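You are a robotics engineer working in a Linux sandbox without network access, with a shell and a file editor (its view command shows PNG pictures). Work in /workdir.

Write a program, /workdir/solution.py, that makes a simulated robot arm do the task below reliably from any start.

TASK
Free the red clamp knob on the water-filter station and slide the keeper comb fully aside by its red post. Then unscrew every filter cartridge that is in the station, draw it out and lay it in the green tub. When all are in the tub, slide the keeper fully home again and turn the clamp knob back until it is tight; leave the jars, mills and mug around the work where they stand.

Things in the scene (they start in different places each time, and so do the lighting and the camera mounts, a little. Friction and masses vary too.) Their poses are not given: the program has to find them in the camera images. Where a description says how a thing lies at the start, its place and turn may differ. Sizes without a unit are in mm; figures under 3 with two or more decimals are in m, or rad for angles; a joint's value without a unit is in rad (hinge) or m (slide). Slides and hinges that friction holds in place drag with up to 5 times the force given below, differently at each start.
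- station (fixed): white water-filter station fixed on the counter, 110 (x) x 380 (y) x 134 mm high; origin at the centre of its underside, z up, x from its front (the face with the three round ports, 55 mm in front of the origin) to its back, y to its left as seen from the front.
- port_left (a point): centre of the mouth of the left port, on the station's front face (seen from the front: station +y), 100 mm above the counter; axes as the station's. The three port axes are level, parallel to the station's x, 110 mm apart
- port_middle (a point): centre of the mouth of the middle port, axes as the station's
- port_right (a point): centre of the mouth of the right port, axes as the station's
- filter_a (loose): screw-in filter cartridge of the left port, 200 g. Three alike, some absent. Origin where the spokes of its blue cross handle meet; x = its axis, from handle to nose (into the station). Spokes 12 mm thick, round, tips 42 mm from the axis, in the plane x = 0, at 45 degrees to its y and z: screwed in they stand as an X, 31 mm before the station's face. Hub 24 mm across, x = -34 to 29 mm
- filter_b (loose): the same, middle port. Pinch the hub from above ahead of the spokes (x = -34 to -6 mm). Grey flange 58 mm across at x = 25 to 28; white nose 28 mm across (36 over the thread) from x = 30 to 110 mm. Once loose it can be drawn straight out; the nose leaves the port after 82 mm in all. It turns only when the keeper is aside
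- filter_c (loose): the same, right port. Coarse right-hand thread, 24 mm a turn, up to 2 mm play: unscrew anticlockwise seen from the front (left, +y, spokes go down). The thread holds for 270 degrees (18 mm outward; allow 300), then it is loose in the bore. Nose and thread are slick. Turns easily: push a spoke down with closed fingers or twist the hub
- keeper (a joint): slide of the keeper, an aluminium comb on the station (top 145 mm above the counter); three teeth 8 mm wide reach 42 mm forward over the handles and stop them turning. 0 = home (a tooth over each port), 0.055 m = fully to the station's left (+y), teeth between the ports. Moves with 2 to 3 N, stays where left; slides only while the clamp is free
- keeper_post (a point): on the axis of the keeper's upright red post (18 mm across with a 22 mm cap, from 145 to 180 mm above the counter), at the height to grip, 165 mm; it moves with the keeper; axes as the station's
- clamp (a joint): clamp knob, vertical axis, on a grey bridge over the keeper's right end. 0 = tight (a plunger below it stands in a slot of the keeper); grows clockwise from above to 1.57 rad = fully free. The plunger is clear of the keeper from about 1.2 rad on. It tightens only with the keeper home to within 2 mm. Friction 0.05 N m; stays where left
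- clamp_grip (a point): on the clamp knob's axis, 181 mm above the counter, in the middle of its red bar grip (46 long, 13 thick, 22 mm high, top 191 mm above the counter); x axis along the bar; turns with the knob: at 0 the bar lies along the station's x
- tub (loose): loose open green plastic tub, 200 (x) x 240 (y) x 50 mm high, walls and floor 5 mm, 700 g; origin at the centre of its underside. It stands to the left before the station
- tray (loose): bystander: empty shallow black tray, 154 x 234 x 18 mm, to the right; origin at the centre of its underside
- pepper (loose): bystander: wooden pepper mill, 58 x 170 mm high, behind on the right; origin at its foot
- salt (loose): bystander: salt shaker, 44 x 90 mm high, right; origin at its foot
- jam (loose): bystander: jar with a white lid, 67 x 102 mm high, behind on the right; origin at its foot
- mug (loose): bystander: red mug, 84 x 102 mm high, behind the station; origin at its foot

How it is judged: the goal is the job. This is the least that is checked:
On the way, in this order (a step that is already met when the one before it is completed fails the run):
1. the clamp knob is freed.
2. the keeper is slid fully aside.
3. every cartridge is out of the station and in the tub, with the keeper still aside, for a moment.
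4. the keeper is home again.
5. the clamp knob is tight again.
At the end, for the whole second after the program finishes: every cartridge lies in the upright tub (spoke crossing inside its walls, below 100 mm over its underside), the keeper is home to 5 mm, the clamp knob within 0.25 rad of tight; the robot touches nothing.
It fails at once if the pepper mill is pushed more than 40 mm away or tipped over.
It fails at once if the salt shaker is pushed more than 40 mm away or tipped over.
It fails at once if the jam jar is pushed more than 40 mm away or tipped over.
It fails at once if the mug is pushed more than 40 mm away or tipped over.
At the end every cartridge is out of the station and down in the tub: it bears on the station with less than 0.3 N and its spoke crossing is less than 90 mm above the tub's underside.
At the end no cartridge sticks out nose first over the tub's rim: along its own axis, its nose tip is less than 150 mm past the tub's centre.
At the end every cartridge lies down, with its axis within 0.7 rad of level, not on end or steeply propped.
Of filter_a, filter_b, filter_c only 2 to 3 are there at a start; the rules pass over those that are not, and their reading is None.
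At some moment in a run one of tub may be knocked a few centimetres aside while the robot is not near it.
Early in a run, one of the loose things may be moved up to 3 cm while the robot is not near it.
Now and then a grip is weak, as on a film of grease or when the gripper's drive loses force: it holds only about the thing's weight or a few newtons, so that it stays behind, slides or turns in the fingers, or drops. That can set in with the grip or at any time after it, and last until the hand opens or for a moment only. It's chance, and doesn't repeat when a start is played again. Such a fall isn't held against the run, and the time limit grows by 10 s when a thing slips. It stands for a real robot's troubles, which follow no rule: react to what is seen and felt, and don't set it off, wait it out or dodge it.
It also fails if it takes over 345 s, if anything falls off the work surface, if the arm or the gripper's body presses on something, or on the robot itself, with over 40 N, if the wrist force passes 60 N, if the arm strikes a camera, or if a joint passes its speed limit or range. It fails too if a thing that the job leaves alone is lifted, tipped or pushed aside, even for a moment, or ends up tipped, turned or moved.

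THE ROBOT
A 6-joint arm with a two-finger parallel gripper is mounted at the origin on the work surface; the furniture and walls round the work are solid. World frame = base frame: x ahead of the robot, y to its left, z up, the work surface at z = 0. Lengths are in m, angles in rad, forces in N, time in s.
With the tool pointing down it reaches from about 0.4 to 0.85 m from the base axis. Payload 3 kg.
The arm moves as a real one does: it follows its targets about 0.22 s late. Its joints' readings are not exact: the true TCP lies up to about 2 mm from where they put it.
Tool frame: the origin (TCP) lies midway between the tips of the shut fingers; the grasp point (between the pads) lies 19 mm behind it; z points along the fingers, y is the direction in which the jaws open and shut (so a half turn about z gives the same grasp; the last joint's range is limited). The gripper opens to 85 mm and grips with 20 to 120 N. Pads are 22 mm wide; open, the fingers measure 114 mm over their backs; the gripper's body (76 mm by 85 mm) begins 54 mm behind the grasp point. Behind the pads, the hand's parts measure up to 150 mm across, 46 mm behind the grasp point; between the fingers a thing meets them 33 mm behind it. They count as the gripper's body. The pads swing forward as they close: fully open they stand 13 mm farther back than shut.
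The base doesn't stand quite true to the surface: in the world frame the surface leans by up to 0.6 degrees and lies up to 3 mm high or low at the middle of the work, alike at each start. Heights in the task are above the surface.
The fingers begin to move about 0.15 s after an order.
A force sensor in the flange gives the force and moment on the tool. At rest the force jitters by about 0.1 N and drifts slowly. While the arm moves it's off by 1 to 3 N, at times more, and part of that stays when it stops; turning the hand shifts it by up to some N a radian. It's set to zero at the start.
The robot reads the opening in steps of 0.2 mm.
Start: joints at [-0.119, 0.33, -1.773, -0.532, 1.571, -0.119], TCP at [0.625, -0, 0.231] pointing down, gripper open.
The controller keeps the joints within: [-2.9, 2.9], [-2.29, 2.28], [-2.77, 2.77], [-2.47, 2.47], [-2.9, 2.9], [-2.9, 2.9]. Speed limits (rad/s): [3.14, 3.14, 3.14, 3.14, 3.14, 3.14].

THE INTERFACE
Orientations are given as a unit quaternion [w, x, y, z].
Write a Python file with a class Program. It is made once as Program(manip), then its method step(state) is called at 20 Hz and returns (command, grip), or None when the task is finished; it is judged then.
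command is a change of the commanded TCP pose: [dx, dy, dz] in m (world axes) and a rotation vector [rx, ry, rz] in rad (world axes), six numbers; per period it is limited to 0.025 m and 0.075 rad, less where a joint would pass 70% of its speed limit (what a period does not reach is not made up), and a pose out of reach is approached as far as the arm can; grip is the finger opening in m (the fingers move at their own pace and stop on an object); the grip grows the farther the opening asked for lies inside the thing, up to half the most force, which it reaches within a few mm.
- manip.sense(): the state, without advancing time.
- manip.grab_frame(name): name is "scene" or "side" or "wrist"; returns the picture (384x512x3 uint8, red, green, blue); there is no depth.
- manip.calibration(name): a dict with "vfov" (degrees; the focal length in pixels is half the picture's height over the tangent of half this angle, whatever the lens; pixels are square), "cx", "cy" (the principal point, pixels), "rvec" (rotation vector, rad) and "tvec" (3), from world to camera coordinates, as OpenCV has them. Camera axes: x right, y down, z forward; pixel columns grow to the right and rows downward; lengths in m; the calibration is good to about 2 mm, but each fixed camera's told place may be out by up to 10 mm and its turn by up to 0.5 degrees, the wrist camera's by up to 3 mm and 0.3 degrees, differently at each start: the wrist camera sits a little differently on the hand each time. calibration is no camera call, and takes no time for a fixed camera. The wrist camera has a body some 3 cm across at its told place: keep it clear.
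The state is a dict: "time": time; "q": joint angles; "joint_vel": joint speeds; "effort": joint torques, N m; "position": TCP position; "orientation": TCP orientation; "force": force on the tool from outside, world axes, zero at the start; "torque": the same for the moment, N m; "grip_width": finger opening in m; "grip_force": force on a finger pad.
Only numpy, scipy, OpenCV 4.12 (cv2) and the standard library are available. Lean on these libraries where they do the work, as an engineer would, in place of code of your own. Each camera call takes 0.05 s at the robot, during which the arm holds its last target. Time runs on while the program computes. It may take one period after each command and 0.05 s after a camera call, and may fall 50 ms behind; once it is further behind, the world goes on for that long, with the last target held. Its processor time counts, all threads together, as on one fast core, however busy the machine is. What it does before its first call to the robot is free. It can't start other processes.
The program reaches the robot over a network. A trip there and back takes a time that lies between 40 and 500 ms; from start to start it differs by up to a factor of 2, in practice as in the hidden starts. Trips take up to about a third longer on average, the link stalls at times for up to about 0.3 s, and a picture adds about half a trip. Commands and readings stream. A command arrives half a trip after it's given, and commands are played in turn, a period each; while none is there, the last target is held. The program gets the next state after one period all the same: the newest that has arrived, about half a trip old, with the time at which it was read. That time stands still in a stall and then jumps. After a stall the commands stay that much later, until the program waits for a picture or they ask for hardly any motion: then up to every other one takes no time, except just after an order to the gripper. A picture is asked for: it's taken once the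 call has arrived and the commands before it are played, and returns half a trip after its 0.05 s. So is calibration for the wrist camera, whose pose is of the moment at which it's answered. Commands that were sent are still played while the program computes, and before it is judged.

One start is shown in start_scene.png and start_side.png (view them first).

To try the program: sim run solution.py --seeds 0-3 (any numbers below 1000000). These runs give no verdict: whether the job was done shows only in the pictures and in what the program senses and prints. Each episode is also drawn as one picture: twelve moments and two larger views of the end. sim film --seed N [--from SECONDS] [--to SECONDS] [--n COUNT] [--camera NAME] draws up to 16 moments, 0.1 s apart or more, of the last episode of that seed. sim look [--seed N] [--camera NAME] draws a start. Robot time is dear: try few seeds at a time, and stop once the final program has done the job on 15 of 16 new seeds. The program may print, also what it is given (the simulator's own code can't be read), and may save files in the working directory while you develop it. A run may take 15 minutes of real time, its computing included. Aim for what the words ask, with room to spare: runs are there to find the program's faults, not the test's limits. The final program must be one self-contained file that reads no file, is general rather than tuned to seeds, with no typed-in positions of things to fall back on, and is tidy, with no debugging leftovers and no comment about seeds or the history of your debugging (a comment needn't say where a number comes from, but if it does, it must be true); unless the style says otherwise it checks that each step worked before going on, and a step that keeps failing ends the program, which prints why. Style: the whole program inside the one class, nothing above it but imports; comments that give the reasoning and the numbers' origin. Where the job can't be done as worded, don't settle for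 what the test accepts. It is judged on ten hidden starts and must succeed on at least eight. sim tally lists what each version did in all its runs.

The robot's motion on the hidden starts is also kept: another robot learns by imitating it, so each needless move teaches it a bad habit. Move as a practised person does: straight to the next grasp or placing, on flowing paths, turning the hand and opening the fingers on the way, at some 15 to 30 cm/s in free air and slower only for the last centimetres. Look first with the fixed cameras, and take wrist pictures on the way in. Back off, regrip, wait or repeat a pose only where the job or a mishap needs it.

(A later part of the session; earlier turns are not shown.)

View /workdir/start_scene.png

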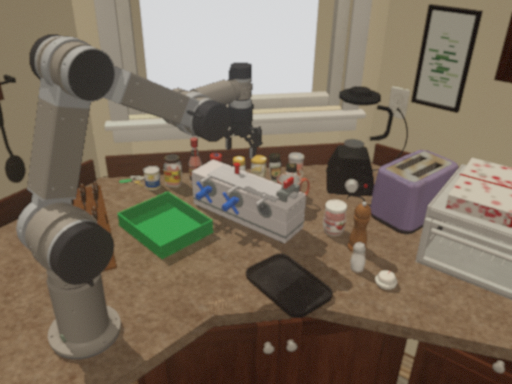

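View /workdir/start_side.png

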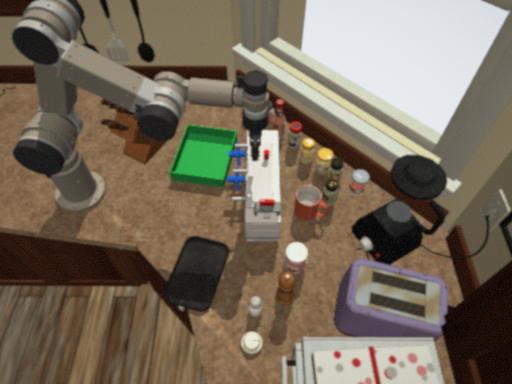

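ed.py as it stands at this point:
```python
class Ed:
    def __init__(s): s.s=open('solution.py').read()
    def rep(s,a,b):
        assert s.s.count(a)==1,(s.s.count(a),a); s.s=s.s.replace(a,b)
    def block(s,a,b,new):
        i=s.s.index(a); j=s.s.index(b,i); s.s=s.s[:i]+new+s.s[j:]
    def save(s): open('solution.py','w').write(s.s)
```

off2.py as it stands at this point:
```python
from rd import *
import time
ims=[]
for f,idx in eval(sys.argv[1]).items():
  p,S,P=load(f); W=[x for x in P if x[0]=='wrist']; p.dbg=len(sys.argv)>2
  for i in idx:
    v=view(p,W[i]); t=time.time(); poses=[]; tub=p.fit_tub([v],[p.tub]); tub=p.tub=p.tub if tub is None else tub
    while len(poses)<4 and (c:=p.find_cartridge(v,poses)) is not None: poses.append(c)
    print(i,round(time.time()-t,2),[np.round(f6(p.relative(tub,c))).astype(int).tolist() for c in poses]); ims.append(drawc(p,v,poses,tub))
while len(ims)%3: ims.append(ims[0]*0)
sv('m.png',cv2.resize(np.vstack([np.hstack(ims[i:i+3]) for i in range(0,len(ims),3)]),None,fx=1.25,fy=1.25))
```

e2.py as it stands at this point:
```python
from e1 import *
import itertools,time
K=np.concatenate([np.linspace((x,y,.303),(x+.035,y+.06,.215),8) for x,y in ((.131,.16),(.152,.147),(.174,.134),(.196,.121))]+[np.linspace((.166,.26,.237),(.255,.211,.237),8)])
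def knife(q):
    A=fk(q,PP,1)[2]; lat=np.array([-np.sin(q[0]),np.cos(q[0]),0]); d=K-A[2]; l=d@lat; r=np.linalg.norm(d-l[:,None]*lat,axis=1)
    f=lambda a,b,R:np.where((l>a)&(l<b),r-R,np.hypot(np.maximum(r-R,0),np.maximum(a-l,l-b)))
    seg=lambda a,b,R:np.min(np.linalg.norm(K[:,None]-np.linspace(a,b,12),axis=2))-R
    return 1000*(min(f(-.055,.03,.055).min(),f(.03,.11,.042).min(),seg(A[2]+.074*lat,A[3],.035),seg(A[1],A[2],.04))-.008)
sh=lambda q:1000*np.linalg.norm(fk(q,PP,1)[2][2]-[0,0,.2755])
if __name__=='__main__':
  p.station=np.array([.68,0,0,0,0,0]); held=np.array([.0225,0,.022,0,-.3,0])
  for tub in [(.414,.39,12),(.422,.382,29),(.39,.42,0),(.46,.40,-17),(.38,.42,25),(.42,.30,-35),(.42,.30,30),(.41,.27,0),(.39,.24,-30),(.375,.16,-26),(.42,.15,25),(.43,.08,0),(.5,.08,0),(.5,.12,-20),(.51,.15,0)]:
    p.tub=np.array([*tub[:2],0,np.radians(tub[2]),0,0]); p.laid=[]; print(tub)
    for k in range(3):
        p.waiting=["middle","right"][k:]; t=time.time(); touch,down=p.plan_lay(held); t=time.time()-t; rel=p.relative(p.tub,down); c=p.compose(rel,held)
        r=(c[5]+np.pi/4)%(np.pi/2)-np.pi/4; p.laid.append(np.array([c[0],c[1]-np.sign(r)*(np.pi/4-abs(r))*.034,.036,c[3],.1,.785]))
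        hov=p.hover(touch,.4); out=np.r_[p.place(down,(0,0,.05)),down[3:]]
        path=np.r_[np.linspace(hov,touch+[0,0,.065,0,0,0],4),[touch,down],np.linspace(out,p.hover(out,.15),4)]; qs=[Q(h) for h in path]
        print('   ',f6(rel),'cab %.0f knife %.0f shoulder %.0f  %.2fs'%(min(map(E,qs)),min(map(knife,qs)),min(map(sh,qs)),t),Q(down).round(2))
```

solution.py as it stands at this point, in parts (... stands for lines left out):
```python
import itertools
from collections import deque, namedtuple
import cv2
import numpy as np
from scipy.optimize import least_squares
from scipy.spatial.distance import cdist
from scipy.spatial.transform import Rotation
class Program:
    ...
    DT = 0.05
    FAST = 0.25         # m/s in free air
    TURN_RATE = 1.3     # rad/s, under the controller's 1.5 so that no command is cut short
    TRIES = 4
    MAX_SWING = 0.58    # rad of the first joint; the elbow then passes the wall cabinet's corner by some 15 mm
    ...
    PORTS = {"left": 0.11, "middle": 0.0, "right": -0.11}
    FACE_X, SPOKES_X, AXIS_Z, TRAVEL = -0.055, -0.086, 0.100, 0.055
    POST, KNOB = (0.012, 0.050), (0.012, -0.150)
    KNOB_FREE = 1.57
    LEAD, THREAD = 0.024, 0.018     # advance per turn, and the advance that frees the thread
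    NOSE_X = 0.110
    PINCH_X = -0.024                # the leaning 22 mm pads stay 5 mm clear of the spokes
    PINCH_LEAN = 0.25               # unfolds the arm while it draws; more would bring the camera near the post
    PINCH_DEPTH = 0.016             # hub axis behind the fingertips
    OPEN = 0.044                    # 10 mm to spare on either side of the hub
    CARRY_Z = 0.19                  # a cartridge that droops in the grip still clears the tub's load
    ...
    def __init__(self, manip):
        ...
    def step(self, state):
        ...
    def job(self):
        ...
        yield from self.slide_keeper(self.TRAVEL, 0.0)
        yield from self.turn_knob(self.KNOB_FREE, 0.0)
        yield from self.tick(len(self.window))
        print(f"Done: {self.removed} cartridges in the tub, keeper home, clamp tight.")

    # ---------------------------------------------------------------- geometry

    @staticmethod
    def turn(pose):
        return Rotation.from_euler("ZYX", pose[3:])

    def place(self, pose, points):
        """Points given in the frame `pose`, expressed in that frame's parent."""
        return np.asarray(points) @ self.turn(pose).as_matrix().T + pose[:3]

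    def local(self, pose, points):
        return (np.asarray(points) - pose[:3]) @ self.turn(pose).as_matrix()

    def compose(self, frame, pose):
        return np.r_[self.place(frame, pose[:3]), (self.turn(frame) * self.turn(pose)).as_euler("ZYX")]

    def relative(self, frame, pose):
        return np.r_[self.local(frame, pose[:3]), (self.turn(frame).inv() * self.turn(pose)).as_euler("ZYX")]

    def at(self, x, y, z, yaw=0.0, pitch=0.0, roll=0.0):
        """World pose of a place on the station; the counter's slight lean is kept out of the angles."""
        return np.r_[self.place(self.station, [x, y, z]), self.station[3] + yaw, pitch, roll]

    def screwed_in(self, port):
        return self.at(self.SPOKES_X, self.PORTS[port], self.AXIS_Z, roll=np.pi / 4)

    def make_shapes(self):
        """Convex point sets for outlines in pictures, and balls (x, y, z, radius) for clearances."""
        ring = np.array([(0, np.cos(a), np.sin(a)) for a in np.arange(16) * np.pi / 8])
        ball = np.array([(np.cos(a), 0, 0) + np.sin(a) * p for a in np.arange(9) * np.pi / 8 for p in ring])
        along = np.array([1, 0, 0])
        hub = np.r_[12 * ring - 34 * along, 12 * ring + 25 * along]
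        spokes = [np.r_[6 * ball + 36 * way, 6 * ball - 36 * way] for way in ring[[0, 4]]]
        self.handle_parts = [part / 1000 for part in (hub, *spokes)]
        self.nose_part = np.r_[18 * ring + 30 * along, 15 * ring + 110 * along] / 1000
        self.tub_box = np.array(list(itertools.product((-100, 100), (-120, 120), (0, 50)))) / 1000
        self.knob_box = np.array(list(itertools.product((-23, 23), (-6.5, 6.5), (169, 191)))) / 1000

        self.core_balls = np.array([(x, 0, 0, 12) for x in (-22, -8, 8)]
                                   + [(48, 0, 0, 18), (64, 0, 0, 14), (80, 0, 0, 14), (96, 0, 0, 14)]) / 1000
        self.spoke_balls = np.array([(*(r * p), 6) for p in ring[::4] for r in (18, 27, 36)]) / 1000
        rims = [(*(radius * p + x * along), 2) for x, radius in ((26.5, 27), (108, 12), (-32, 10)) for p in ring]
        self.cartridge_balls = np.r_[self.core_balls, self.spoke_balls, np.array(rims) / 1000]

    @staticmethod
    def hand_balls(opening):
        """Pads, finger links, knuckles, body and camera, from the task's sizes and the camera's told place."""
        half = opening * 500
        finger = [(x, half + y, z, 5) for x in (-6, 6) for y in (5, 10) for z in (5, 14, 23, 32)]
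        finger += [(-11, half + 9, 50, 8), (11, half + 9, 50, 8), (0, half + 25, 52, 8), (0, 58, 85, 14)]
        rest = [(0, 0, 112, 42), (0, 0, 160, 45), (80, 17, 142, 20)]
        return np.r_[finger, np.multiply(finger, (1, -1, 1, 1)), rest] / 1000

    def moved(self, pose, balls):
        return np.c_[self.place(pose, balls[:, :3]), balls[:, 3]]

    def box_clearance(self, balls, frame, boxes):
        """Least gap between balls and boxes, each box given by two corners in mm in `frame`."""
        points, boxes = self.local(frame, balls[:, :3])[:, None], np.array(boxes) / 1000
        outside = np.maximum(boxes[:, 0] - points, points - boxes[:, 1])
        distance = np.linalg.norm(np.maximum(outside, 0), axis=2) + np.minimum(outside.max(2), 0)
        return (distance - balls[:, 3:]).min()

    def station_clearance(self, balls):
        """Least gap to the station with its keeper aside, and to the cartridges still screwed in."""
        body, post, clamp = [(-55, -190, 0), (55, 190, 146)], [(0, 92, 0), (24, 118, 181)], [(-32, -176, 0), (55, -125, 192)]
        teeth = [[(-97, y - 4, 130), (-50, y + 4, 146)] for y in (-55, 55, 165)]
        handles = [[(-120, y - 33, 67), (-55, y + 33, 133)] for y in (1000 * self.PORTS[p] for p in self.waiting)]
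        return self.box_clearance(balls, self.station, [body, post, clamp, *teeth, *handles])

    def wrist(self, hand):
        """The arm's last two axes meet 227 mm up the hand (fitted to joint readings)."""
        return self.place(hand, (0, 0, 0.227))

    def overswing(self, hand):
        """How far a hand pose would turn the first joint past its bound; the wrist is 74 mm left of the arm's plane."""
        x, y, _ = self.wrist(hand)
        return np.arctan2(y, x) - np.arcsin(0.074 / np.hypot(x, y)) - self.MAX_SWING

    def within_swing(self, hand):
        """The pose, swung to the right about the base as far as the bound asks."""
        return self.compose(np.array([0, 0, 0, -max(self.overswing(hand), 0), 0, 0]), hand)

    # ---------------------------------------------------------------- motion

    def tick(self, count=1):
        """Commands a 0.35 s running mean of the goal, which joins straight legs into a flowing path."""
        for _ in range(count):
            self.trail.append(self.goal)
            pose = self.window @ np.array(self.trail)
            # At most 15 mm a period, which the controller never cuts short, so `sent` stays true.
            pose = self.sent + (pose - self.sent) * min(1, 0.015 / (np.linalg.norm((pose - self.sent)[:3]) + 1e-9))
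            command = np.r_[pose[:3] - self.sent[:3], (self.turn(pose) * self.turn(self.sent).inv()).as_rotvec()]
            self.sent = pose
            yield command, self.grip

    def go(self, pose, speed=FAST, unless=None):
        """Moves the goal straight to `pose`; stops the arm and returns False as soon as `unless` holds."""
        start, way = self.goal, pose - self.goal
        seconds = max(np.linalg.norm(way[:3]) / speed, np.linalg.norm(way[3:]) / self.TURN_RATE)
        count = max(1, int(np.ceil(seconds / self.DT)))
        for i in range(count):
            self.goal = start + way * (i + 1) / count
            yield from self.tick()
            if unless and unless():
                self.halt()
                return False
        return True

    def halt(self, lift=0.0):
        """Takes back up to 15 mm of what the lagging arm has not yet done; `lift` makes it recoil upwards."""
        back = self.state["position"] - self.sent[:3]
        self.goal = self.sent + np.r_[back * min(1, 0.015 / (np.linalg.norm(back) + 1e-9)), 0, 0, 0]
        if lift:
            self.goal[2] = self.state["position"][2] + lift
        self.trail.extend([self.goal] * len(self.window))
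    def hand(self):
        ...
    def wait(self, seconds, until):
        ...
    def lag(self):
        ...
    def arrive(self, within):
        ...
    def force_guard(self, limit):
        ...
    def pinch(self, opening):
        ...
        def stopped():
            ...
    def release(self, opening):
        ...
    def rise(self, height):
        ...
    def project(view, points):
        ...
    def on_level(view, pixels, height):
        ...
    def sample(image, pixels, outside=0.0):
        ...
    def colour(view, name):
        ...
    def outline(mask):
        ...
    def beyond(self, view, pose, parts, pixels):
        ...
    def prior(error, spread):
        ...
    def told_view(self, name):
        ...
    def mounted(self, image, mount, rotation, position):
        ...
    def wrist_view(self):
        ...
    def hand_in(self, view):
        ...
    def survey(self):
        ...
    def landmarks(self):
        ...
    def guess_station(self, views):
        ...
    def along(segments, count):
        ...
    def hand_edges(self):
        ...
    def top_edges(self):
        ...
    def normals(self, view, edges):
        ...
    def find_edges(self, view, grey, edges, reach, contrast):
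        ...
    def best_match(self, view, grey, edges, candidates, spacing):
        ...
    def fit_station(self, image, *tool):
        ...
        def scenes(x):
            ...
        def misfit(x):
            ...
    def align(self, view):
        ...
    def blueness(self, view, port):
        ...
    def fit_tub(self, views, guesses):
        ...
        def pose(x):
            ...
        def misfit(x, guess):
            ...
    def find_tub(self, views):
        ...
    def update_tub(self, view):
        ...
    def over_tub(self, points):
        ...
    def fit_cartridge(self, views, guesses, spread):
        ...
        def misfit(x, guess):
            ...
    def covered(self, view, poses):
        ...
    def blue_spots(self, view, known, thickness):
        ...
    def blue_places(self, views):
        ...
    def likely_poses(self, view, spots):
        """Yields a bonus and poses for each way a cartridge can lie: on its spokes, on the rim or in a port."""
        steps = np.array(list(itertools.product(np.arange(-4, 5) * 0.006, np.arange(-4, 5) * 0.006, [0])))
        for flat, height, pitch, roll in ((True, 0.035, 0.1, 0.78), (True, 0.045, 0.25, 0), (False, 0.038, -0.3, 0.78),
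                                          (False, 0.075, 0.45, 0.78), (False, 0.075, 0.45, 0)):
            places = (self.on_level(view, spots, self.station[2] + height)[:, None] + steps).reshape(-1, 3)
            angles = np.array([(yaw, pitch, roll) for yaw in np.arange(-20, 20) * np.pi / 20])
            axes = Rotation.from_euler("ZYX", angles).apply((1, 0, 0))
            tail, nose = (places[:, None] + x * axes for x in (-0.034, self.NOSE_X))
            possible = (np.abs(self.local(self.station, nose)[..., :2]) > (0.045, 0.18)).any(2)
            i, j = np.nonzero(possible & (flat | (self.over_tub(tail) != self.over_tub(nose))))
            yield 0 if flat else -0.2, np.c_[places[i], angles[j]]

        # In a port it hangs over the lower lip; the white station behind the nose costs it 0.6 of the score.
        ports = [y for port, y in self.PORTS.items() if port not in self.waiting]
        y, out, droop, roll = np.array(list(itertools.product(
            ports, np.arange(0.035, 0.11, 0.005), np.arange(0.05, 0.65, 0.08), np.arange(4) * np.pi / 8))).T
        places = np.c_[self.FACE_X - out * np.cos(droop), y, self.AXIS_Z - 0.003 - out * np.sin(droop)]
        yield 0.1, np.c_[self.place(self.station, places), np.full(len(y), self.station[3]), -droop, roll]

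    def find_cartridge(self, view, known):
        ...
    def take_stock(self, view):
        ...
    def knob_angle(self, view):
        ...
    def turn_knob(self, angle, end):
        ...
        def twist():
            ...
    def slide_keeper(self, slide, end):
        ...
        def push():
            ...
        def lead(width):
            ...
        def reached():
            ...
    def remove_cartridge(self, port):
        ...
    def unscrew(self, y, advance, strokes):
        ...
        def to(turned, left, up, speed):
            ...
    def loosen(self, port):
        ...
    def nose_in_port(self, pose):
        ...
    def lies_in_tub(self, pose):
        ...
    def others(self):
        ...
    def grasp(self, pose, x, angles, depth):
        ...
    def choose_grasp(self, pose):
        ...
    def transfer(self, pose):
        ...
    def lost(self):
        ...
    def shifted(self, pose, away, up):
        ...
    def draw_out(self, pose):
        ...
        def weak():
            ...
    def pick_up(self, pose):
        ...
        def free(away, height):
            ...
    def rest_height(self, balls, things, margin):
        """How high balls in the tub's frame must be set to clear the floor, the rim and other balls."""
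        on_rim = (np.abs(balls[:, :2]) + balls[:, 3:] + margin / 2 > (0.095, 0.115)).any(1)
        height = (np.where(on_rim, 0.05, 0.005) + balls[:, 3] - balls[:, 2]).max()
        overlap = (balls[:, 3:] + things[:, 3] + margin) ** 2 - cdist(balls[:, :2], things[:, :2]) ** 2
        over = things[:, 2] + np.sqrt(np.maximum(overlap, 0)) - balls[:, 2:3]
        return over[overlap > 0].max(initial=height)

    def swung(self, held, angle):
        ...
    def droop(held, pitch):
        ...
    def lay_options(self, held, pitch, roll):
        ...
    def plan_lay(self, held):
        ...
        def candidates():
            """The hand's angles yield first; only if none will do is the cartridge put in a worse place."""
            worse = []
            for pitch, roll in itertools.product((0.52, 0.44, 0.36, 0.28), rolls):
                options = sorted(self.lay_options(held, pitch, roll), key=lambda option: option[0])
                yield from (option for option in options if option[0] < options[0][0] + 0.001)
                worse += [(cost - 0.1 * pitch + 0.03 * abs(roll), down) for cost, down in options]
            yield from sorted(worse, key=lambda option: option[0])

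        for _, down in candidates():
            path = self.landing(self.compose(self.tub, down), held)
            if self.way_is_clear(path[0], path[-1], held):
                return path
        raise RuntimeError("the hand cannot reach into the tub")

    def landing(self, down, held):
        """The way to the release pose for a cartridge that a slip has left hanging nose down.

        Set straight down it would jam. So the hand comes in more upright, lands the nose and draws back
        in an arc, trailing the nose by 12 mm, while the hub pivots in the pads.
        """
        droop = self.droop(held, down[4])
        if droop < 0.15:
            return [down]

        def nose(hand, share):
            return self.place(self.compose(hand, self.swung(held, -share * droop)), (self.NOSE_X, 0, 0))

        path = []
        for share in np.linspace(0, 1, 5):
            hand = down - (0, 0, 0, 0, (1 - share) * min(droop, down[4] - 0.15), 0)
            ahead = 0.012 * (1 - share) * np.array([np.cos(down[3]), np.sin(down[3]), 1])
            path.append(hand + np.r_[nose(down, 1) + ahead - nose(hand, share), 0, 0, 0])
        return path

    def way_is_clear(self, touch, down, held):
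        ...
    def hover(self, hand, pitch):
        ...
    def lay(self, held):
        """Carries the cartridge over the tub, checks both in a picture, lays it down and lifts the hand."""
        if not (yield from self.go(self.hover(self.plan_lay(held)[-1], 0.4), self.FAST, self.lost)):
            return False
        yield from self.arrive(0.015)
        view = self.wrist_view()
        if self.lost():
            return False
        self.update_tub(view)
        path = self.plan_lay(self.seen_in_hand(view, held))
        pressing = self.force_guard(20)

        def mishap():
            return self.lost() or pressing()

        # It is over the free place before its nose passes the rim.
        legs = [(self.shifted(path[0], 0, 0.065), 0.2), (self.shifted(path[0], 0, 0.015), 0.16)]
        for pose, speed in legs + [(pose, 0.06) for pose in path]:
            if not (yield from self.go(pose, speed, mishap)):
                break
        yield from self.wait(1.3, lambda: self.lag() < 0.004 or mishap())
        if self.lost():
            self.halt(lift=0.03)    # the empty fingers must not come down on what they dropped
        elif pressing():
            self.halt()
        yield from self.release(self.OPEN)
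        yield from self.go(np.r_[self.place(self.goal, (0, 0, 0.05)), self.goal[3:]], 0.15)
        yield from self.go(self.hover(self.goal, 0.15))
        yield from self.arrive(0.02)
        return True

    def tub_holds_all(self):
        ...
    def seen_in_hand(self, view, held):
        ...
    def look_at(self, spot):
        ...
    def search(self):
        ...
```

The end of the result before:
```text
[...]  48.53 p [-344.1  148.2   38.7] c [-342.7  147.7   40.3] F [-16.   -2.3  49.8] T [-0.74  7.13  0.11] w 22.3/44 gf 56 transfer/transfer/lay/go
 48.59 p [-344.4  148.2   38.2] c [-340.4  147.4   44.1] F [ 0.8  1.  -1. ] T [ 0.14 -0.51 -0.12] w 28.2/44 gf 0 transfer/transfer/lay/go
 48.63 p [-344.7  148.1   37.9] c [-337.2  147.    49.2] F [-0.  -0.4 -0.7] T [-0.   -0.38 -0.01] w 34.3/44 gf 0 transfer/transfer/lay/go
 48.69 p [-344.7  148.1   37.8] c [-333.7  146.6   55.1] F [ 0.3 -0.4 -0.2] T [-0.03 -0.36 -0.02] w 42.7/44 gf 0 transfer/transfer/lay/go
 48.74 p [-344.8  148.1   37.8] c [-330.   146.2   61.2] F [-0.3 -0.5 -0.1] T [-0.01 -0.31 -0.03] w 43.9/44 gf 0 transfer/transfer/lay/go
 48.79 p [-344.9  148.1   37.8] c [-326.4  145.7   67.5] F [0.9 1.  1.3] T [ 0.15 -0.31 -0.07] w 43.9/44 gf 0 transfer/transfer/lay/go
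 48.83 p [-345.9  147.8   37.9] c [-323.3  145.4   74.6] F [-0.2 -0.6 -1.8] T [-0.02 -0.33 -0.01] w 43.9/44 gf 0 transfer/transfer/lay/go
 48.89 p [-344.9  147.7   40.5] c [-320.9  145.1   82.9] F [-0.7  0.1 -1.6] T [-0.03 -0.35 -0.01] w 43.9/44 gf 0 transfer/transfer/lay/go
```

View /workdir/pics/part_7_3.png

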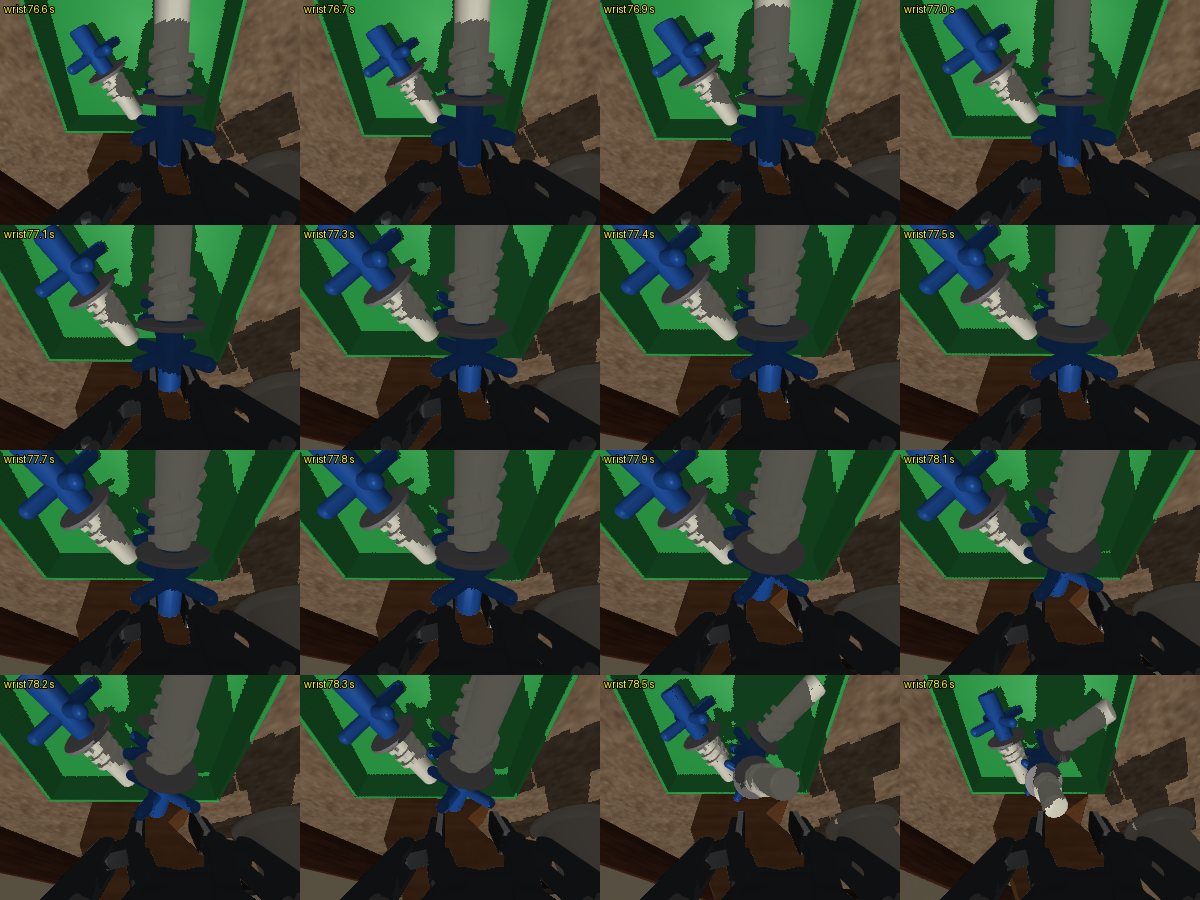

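```bash
cd /workdir && python3 - <<'E'
from ed import Ed
e=Ed()
e.block("    @staticmethod\n    def droop","    def landing",'''    @staticmethod
    def droop(held, pitch):
        """How far a cartridge is to pivot as it lies down; at 0.3 rad its nose and its low spoke land together.

        One that hangs straight down cannot be levered back, so it is stood on its nose and topples.
        """
        return max(held[4] + pitch - 0.3, 0) if np.cos(held[3]) > 0 and held[4] < 1.3 else 0

    def lay_options(self, held, angles):
        """Places across the tub for given hand angles, the best first: (cost, piled, hand pose at release)."""
        hand, droop = np.r_[0, 0, 0, angles], self.droop(held, angles[1])
        last = self.compose(hand, self.swung(held, -droop))
        cartridge = self.moved(last, self.cartridge_balls)
        if last[4] > 0.7:
            toppled = np.r_[0, 0, 0, last[3], 0.2, np.pi / 4]
            toppled[:3] = self.place(last, (self.NOSE_X, 0, 0)) - self.place(toppled, (self.NOSE_X, 0, -0.014))
            cartridge = np.r_[cartridge, self.moved(toppled, self.cartridge_balls)]
        balls = np.r_[cartridge, self.moved(hand, self.hand_balls(self.OPEN))]
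        things = np.concatenate([self.moved(pose, self.cartridge_balls) for pose in self.laid] + [np.zeros((0, 4))])
        low, high = (cartridge[:, :2] - cartridge[:, 3:]).min(0), (cartridge[:, :2] + cartridge[:, 3:]).max(0)
        play = np.array([0.089, 0.107]) - (high - low) / 2    # 6 and 8 mm inside the walls
        trail = 0.015 * (droop > 0.15)
        floor, aim = (balls[:, 3] - balls[:, 2]).max() + 0.007, self.side * (0.06 - 0.06 * len(self.laid))
        options = []
        for x, y in itertools.product(np.arange(play[0] - trail, -play[0], -0.009), np.arange(-play[1], play[1], 0.004)):
            offset = np.r_[(x, y) - (low + high) / 2, 0, 0]
            height = self.rest_height(balls + offset, things, 0.003)
            cost = height + 0.3 * self.rest_height(balls + offset, things, 0.009) + 0.05 * abs(y - aim) - 0.03 * x
            options.append((cost - 1.3 * floor, height > floor + 0.008, np.r_[offset[:2], height, angles]))
        return sorted(options, key=lambda option: option[0])

    def plan_lay(self, held):
        """The hand's poses from touching down to letting go, at a free place in the tub.

        The hand leans forward by up to 30 degrees: that keeps the arm's wrist away from its shoulder and
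        above the things that stand near the base. It also rolls until the spokes stand 10 degrees past
        upright, so that each cartridge tips towards the side already filled and the free room stays in one
        piece. A tub far to the left fills from the right, since rolling that way draws the elbow off the wall.
        """
        if not self.laid:
            leftmost = self.compose(self.tub, np.array([-0.057, 0.06, 0.04, 0, 0.52, -0.17]))
            self.side = 1 if self.overswing(leftmost) < -0.01 else -1
        spin = (held[5] + np.pi / 4) % (np.pi / 2) - np.pi / 4
        tipping = -self.side * np.clip(0.17 + self.side * spin, 0, 0.25) if abs(spin) < 0.3 and abs(held[3]) < 1 else 0
        if self.side > 0:
            choices = [(0, pitch, tipping) for pitch in (0.52, 0.44, 0.36, 0.28)]
        else:
            choices = [(0, 0.52, roll) for roll in (tipping, 0.25, 0.35, 0.5)]
        # Turned across the tub, the hand keeps its forward lean by rolling.
        choices += [(yaw, 0.3 + 0.22 * np.cos(yaw), 0.45 * np.sin(yaw)) for yaw in (0.4, -0.4, 0.9, -0.9, 1.5, -1.5)]

        def candidates():
            """The hand's angles yield first; only if none will do is the cartridge put in a worse place."""
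            worse = []
            for angles in choices:
                options = self.lay_options(held, angles)
                yield from (down for cost, piled, down in options if cost < options[0][0] + 0.001 and not piled)
                worse += options
            yield from (down for _, _, down in sorted(worse, key=lambda option: option[0]))

        for down in candidates():
            path = self.landing(self.compose(self.tub, down), held)
            if self.way_is_clear(path[0], path[-1], held):
                return path
        raise RuntimeError("the hand cannot reach into the tub")

''')
e.rep("np.where(on_rim, 0.05, 0.005)","np.where(on_rim, 0.052, 0.007)")
e.rep("to clear the floor, the rim and other balls.","to clear other balls, and the floor and rim by 2 mm.")
e.block("        for share in np.linspace(0, 1, 5):","        return path\n\n    def way","""        for share in np.linspace(0, 1, 7):
            hand = down - (0, 0, 0, 0, (1 - share ** 2) * min(droop, down[4] - 0.1), 0)
            ahead = np.r_[0.015 * (1 - share) * np.array([np.cos(down[3]), np.sin(down[3])]), 0.006 * (share == 0)]
            path.append(hand + np.r_[nose(down, 1) + ahead - nose(hand, share), 0, 0, 0])
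""")
e.rep("trailing the nose by 12 mm","trailing the nose by 15 mm")
e.rep("""        yield from self.wait(1.3, lambda: self.lag() < 0.004 or mishap())
""","""        yield from self.wait(1.3, lambda: self.lag() < 0.009 or mishap())    # the fingers let go 0.25 s later
""")
e.rep("""                                          (False, 0.075, 0.45, 0.78), (False, 0.075, 0.45, 0)):""","""                                          (False, 0.075, 0.45, 0.78), (False, 0.075, 0.45, 0), (None, 0.045, -1.0, 0.78)):""")
e.block("        for flat, height, pitch, roll in","            places = (self.on","""        ways = (("flat", 0.035, 0.1, 0.78), ("flat", 0.045, 0.25, 0), ("on end", 0.045, -1.0, 0.78),
                ("on rim", 0.038, -0.4, 0.78), ("on rim", 0.075, 0.45, 0.78), ("on rim", 0.075, 0.45, 0))
        for way, height, pitch, roll in ways:
""")
e.block("            i, j = np.nonzero(possible &","        # In a port it hangs","""            if way == "on rim":
                possible &= self.over_tub(tail) != self.over_tub(nose)
            i, j = np.nonzero(possible)
            yield 0 if way == "flat" else -0.2, np.c_[places[i], angles[j]]

""")
e.rep("can lie: on its spokes, on the rim or in a port.","can come to rest.")
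e.save()
E
python3 off2.py "{'d/keep4.pkl':[3,6,8,11,12],'d/keep3.pkl':[6,12],'d/keep2.pkl':[9,11]}" 1 | cut -c1-270
python3 - <<'E'
s=open('e2.py').read()
s=s.replace("touch,down=p.plan_lay(held)","touch=down=p.plan_lay(held)[-1]")
open('e2.py','w').write(s)
E
python3 e2.py | awk '/^\(/{print;next}{print $1,$2,$3,$4,$5,$6,$8,$10,$12,$13}' | paste - - - - | cut -c1-250
```

View /workdir/m.png

```text
    [(2.2, [442, 196, 36, -180, 6, 45]), (1.91, [428, 189, 46, -180, 14, 0]), (1.51, [451, 202, 46, -171, -57, 45]), (0.98, [419, 188, 39, 162, -23, 45]), (0.91, [452, 210, 76, 99, 26, 45]), (0.81, [470, 198, 76, 45, 26, 0]), (1.1, [562, 104, 96, 0, -3, 0])]
    [(1.23, [622, 349, 36, 108, 6, 45]), (1.25, [607, 350, 46, 99, 14, 0]), (1.03, [608, 374, 46, -117, -57, 45]), (-0.0, [567, 311, 76, -135, 26, 45]), (-0.0, [567, 311, 76, -135, 26, 0]), (1.1, [562, 104, 96, 0, -3, 0])]
3 0.35 [[18, 55, 31, -150, 5, 45]]
    [(2.57, [334, 133, 36, -27, 6, 45]), (2.27, [413, 186, 46, 171, 14, 0]), (1.61, [413, 192, 46, -144, -57, 45]), (1.2, [322, 139, 39, 99, -23, 45]), (1.4, [360, 124, 76, -27, 26, 45]), (1.51, [360, 124, 76, -27, 26, 0]), (1.1, [508, 103, 86, 0, -7, 0])]
    [(2.55, [419, 196, 36, -180, 6, 45]), (2.27, [413, 186, 46, 171, 14, 0]), (1.6, [413, 192, 46, -144, -57, 45]), (1.05, [425, 195, 39, 81, -23, 45]), (0.75, [418, 165, 76, -54, 26, 45]), (0.8, [430, 177, 76, 0, 26, 0]), (1.1, [508, 103, 86, 0, -7, 0])]
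6 0.46 [[-29, -41, 32, 0, 5, 45], [20, 55, 34, -154, 5, 46]]
    [(2.48, [478, -77, 36, -45, 6, 45]), (2.22, [484, -75, 46, -45, 14, 0]), (1.5, [477, -87, 46, -18, -57, 45]), (1.04, [421, 196, 39, -18, -23, 45]), (0.87, [429, 168, 76, 36, 26, 45]), (0.74, [429, 150, 76, -36, 26, 0]), (0.9, [564, 104, 88, 0, -17, 0])]
    [(2.45, [415, 199, 36, -180, 6, 45]), (2.02, [412, 189, 46, 171, 14, 0]), (1.25, [412, 177, 46, -135, -57, 45]), (1.07, [355, 121, 39, -36, -23, 45]), (1.61, [353, 108, 76, -18, 26, 45]), (1.52, [353, 114, 76, -18, 26, 0]), (0.94, [565, -116, 91, 0, -12, 45])]
    [(2.34, [334, 135, 36, -27, 6, 45]), (1.94, [333, 130, 46, -27, 14, 0]), (1.12, [346, 118, 46, -36, -57, 45]), (1.07, [355, 121, 39, -36, -23, 45]), (1.63, [359, 114, 76, -27, 26, 45]), (1.6, [353, 114, 76, -18, 26, 0]), (0.94, [565, -116, 91, 0, -12, 45])]
8 0.65 [[197, -163, 31, -16, 4, 45], [18, 57, 32, -152, 3, 45], [-28, -40, 35, 0, 4, 44]]
    [(2.45, [415, 182, 36, 135, 6, 45]), (2.14, [411, 183, 46, 135, 14, 0]), (1.5, [397, 173, 46, 117, -57, 45]), (1.46, [353, 177, 39, 126, -23, 45]), (1.24, [350, 179, 76, 126, 26, 45]), (1.25, [362, 185, 76, 153, 26, 0]), (1.1, [492, 103, 93, 0, -3, 0])]
    [(1.94, [358, 171, 36, -90, 6, 45]), (2.0, [357, 167, 46, -90, 14, 0]), (1.45, [367, 169, 46, -72, -57, 45]), (1.49, [353, 177, 39, 126, -23, 45]), (1.43, [380, 191, 76, -180, 26, 45]), (1.31, [362, 185, 76, 153, 26, 0]), (1.1, [492, 103, 93, 0, -3, 0])]
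    [(1.08, [286, 194, 36, 90, 6, 45]), (1.12, [303, 161, 46, 90, 14, 0]), (1.07, [291, 185, 46, 18, -57, 45]), (0.88, [300, 175, 39, 81, -23, 45]), (0.87, [308, 183, 76, 90, 26, 45]), (0.94, [302, 171, 76, 81, 26, 0]), (1.1, [492, 103, 93, 0, -3, 0])]
11 0.51 [[24, 42, 34, 164, 5, 45], [-14, 2, 42, -59, -4, 48]]
    [(2.43, [415, 179, 36, 126, 6, 45]), (2.13, [416, 185, 46, 126, 14, 0]), (1.69, [355, 161, 46, -54, -57, 45]), (1.62, [347, 167, 39, 153, -23, 45]), (1.44, [375, 174, 76, 153, 26, 45]), (1.35, [375, 174, 76, 153, 26, 0]), (1.1, [562, 104, 96, 0, -3, 0])]
    [(2.14, [363, 158, 36, -90, 6, 45]), (2.03, [360, 171, 46, -90, 14, 0]), (1.66, [354, 165, 46, -54, -57, 45]), (1.68, [346, 171, 39, 153, -23, 45]), (1.42, [363, 186, 76, 171, 26, 45]), (1.35, [368, 172, 76, 153, 26, 0]), (1.1, [562, 104, 96, 0, -3, 0])]
12 0.4 [[22, 36, 37, 151, 3, 43], [-15, -3, 42, -66, 13, 52]]
    [(2.54, [432, 217, 36, -45, 6, 45]), (2.5, [433, 216, 46, -45, 14, 0]), (1.49, [445, 210, 46, -27, -57, 45]), (1.52, [460, 247, 39, -72, -23, 45]), (1.16, [449, 230, 76, 18, 26, 45]), (1.43, [473, 242, 76, -90, 26, 0]), (1.1, [541, 22, 96, -7, -3, 0])]
    [(2.1, [453, 242, 36, -18, 6, 45]), (1.84, [468, 240, 46, -18, 14, 0]), (1.37, [474, 234, 46, -27, -57, 45]), (1.2, [472, 254, 39, -45, -23, 45]), (1.0, [469, 264, 76, -45, 26, 45]), (1.24, [469, 258, 76, -36, 26, 0]), (1.1, [541, 22, 96, -7, -3, 0])]
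6 0.33 [[-51, 56, 47, -33, 0, 41], [-33, 84, 36, -9, 6, 46]]
    [(2.5, [424, 210, 36, -27, 6, 45]), (2.34, [435, 152, 46, -45, 14, 0]), (1.53, [440, 202, 46, -27, -57, 45]), (1.59, [413, 215, 39, -27, -23, 45]), (1.1, [464, 202, 76, 45, 26, 45]), (1.2, [470, 250, 76, -63, 26, 0]), (1.1, [556, 131, 87, -7, -17, 0])]
    [(2.29, [425, 146, 36, -36, 6, 45]), (2.39, [435, 152, 46, -45, 14, 0]), (1.44, [453, 158, 46, -45, -57, 45]), (1.39, [466, 258, 39, -45, -23, 45]), (1.24, [446, 158, 76, 126, 26, 45]), (1.14, [434, 158, 76, 117, 26, 0]), (1.1, [556, 131, 87, -7, -17, 0])]
    [(2.0, [453, 242, 36, -18, 6, 45]), (1.87, [456, 238, 46, -9, 14, 0]), (1.4, [474, 226, 46, -27, -57, 45]), (1.39, [466, 258, 39, -45, -23, 45]), (1.06, [458, 220, 76, -171, 26, 45]), (1.05, [469, 257, 76, -54, 26, 0]), (1.1, [556, 131, 87, -7, -17, 0])]
12 0.67 [[-59, 50, 36, -20, 4, 45], [-45, -12, 35, -32, 4, 45], [-35, 85, 34, -9, 5, 44]]
    [(2.51, [356, 209, 36, -36, 6, 45]), (2.32, [359, 204, 46, -36, 14, 0]), (1.38, [357, 161, 46, -54, -57, 45]), (1.27, [324, 181, 39, 162, -23, 45]), (1.5, [407, 218, 76, -18, 26, 45]), (1.49, [383, 200, 76, 27, 26, 0]), (1.0, [562, 103, 96, 0, -3, 0])]
    [(2.31, [385, 252, 36, -27, 6, 45]), (2.12, [341, 160, 46, -45, 14, 0]), (1.41, [353, 160, 46, -36, -57, 45]), (1.18, [321, 180, 39, 153, -23, 45]), (1.32, [405, 215, 76, -18, 26, 45]), (1.32, [405, 215, 76, -18, 26, 0]), (1.0, [562, 103, 96, 0, -3, 0])]
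    [(2.21, [344, 168, 36, -54, 6, 45]), (2.12, [341, 160, 46, -45, 14, 0]), (1.41, [353, 160, 46, -36, -57, 45]), (1.18, [321, 180, 39, 153, -23, 45]), (0.98, [356, 165, 76, 117, 26, 45]), (0.96, [366, 135, 76, -45, 26, 0]), (1.0, [562, 103, 96, 0, -3, 0])]
9 0.61 [[-41, 34, 39, -6, 2, 47], [-32, 86, 33, 3, 5, 46], [-35, -6, 36, -22, 5, 45]]
    [(2.54, [354, 210, 36, -36, 6, 45]), (2.47, [357, 210, 46, -36, 14, 0]), (1.5, [351, 165, 46, -36, -57, 45]), (1.33, [331, 192, 39, 162, -23, 45]), (1.16, [382, 218, 76, 9, 26, 45]), (1.51, [382, 218, 76, 9, 26, 0]), (1.1, [562, 103, 96, 0, -3, 0])]
    [(2.31, [389, 245, 36, -27, 6, 45]), (2.16, [339, 174, 46, -63, 14, 0]), (1.5, [351, 162, 46, -36, -57, 45]), (1.21, [407, 262, 39, -45, -23, 45]), (1.07, [407, 262, 76, -45, 26, 45]), (1.25, [413, 226, 76, -18, 26, 0]), (1.1, [562, 103, 96, 0, -3, 0])]
    [(2.1, [338, 172, 36, -63, 6, 45]), (2.16, [339, 174, 46, -63, 14, 0]), (1.5, [351, 162, 46, -36, -57, 45]), (1.04, [325, 174, 39, 144, -23, 45]), (1.0, [366, 189, 76, 72, 26, 45]), (1.05, [353, 189, 76, 63, 26, 0]), (1.1, [562, 103, 96, 0, -3, 0])]
11 0.63 [[-41, 37, 45, -7, -7, 37], [-32, 84, 32, 3, 6, 44], [-45, -4, 33, -34, 9, 52]]
(0.414, 0.39, 12)	[-51.2, -57.8, 40.1, 0.0, 29.8, 9.7] 37 65 354 0.01s	[-51.2, 10.2, 40.1, 0.0, 29.8, 9.7] 19 57 382 0.02s	[-68.3, 64.4, 39.6, 0.0, 29.8, 20.1] 14 21 375 0.11s
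(0.422, 0.382, 29)	[-51.2, -57.8, 40.1, 0.0, 29.8, 9.7] 32 95 373 0.01s	[-51.2, 10.2, 40.1, 0.0, 29.8, 9.7] 18 80 384 0.02s	[-68.3, 64.4, 39.6, -0.0, 29.8, 20.1] 14 56 379 0.11s
(0.39, 0.42, 0)	[-51.2, -57.8, 40.1, 0.0, 29.8, 9.7] 31 35 338 0.01s	[-59.8, 7.3, 39.9, 0.0, 29.8, 14.3] 15 8 351 0.05s	[39.5, 69.9, 47.9, -85.9, 18.1, -25.7] 14 54 369 0.46s
(0.46, 0.4, -17)	[-51.2, -57.8, 40.1, 0.0, 29.8, 9.7] 38 20 344 0.01s	[-51.2, 10.2, 40.1, 0.0, 29.8, 9.7] 18 38 393 0.02s	[-60.2, 66.2, 40.1, 0.0, 29.8, 9.7] 14 51 430 0.04s
(0.38, 0.42, 25)	[-51.2, -57.8, 40.1, -0.0, 29.8, 9.7] 23 67 361 0.01s	[-59.3, 8.4, 39.6, 0.0, 29.8, 20.1] 16 43 369 0.07s	[-58.0, 37.1, 75.3, 0.0, 29.8, 28.6] 17 58 376 0.46s
(0.42, 0.3, -35)	[-51.2, 54.8, 40.1, 0.0, 29.8, -9.7] 32 76 375 0.01s	[-60.2, -5.2, 40.1, 0.0, 29.8, -9.7] 42 50 322 0.02s	[-69.2, -65.2, 40.1, 0.0, 29.8, -9.7] 49 13 271 0.04s
(0.42, 0.3, 30)	[-51.2, -57.8, 40.1, -0.0, 29.8, 9.7] 54 84 335 0.01s	[-51.2, 10.2, 40.1, -0.0, 29.8, 9.7] 38 75 337 0.03s	[-60.2, 66.2, 40.1, -0.0, 29.8, 9.7] 23 59 337 0.04s
(0.41, 0.27, 0)	[-51.2, 54.8, 40.1, 0.0, 29.8, -9.7] 23 72 343 0.01s	[-60.2, -5.2, 40.1, 0.0, 29.8, -9.7] 38 64 307 0.02s	[-69.2, -65.2, 40.1, 0.0, 29.8, -9.7] 54 38 277 0.04s
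(0.39, 0.24, -30)	[-51.2, 54.8, 40.1, 0.0, 29.8, -9.7] 45 58 323 0.01s	[-60.2, -5.2, 40.1, 0.0, 29.8, -9.7] 53 26 274 0.02s	[-69.2, -65.2, 40.1, 0.0, 29.8, -9.7] 63 -2 232 0.04s
(0.375, 0.16, -26)	[-51.2, 54.8, 40.1, 0.0, 29.8, -9.7] 62 44 278 0.01s	[-60.2, -5.2, 40.1, 0.0, 29.8, -9.7] 72 13 239 0.02s	[-69.2, -65.2, 40.1, 0.0, 29.8, -9.7] 82 -1 207 0.04s
(0.42, 0.15, 25)	[-51.2, 54.8, 40.1, 0.0, 29.8, -9.7] 44 22 277 0.01s	[-60.2, -5.2, 40.1, 0.0, 29.8, -9.7] 61 25 270 0.02s	[-69.2, -65.2, 40.1, 0.0, 29.8, -9.7] 76 24 269 0.04s
(0.43, 0.08, 0)	[-51.2, 54.8, 40.1, 0.0, 29.8, -9.7] 72 62 284 0.01s	[-60.2, -5.2, 40.1, 0.0, 29.8, -9.7] 83 46 265 0.02s	[-69.2, -65.2, 40.1, 0.0, 29.8, -9.7] 75 43 253 0.04s
(0.5, 0.08, 0)	[-77.3, 54.8, 36.1, 0.0, 20.6, -9.7] 73 48 312 0.06s	[-51.2, -5.2, 38.2, -0.0, 25.2, -9.7] 84 92 326 0.05s	[-77.3, -65.2, 36.1, 0.0, 20.6, -9.7] 83 47 286 0.13s
(0.5, 0.12, -20)	[-73.3, 50.5, 39.7, -22.9, 28.8, -10.0] 76 101 327 0.41s	[-60.2, -33.2, 40.1, 0.0, 29.8, -9.7] 86 106 315 0.03s	[-68.3, -69.2, 36.1, -0.0, 20.6, -9.7] 87 44 289 0.11s
(0.51, 0.15, 0)	[-51.2, 54.8, 40.1, 0.0, 29.8, -9.7] 62 115 368 0.01s	[-78.2, 2.8, 40.1, 0.0, 29.8, -9.7] 71 100 330 0.04s	[-78.2, -65.2, 40.1, 0.0, 29.8, -9.7] 83 103 316 0.04s
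```

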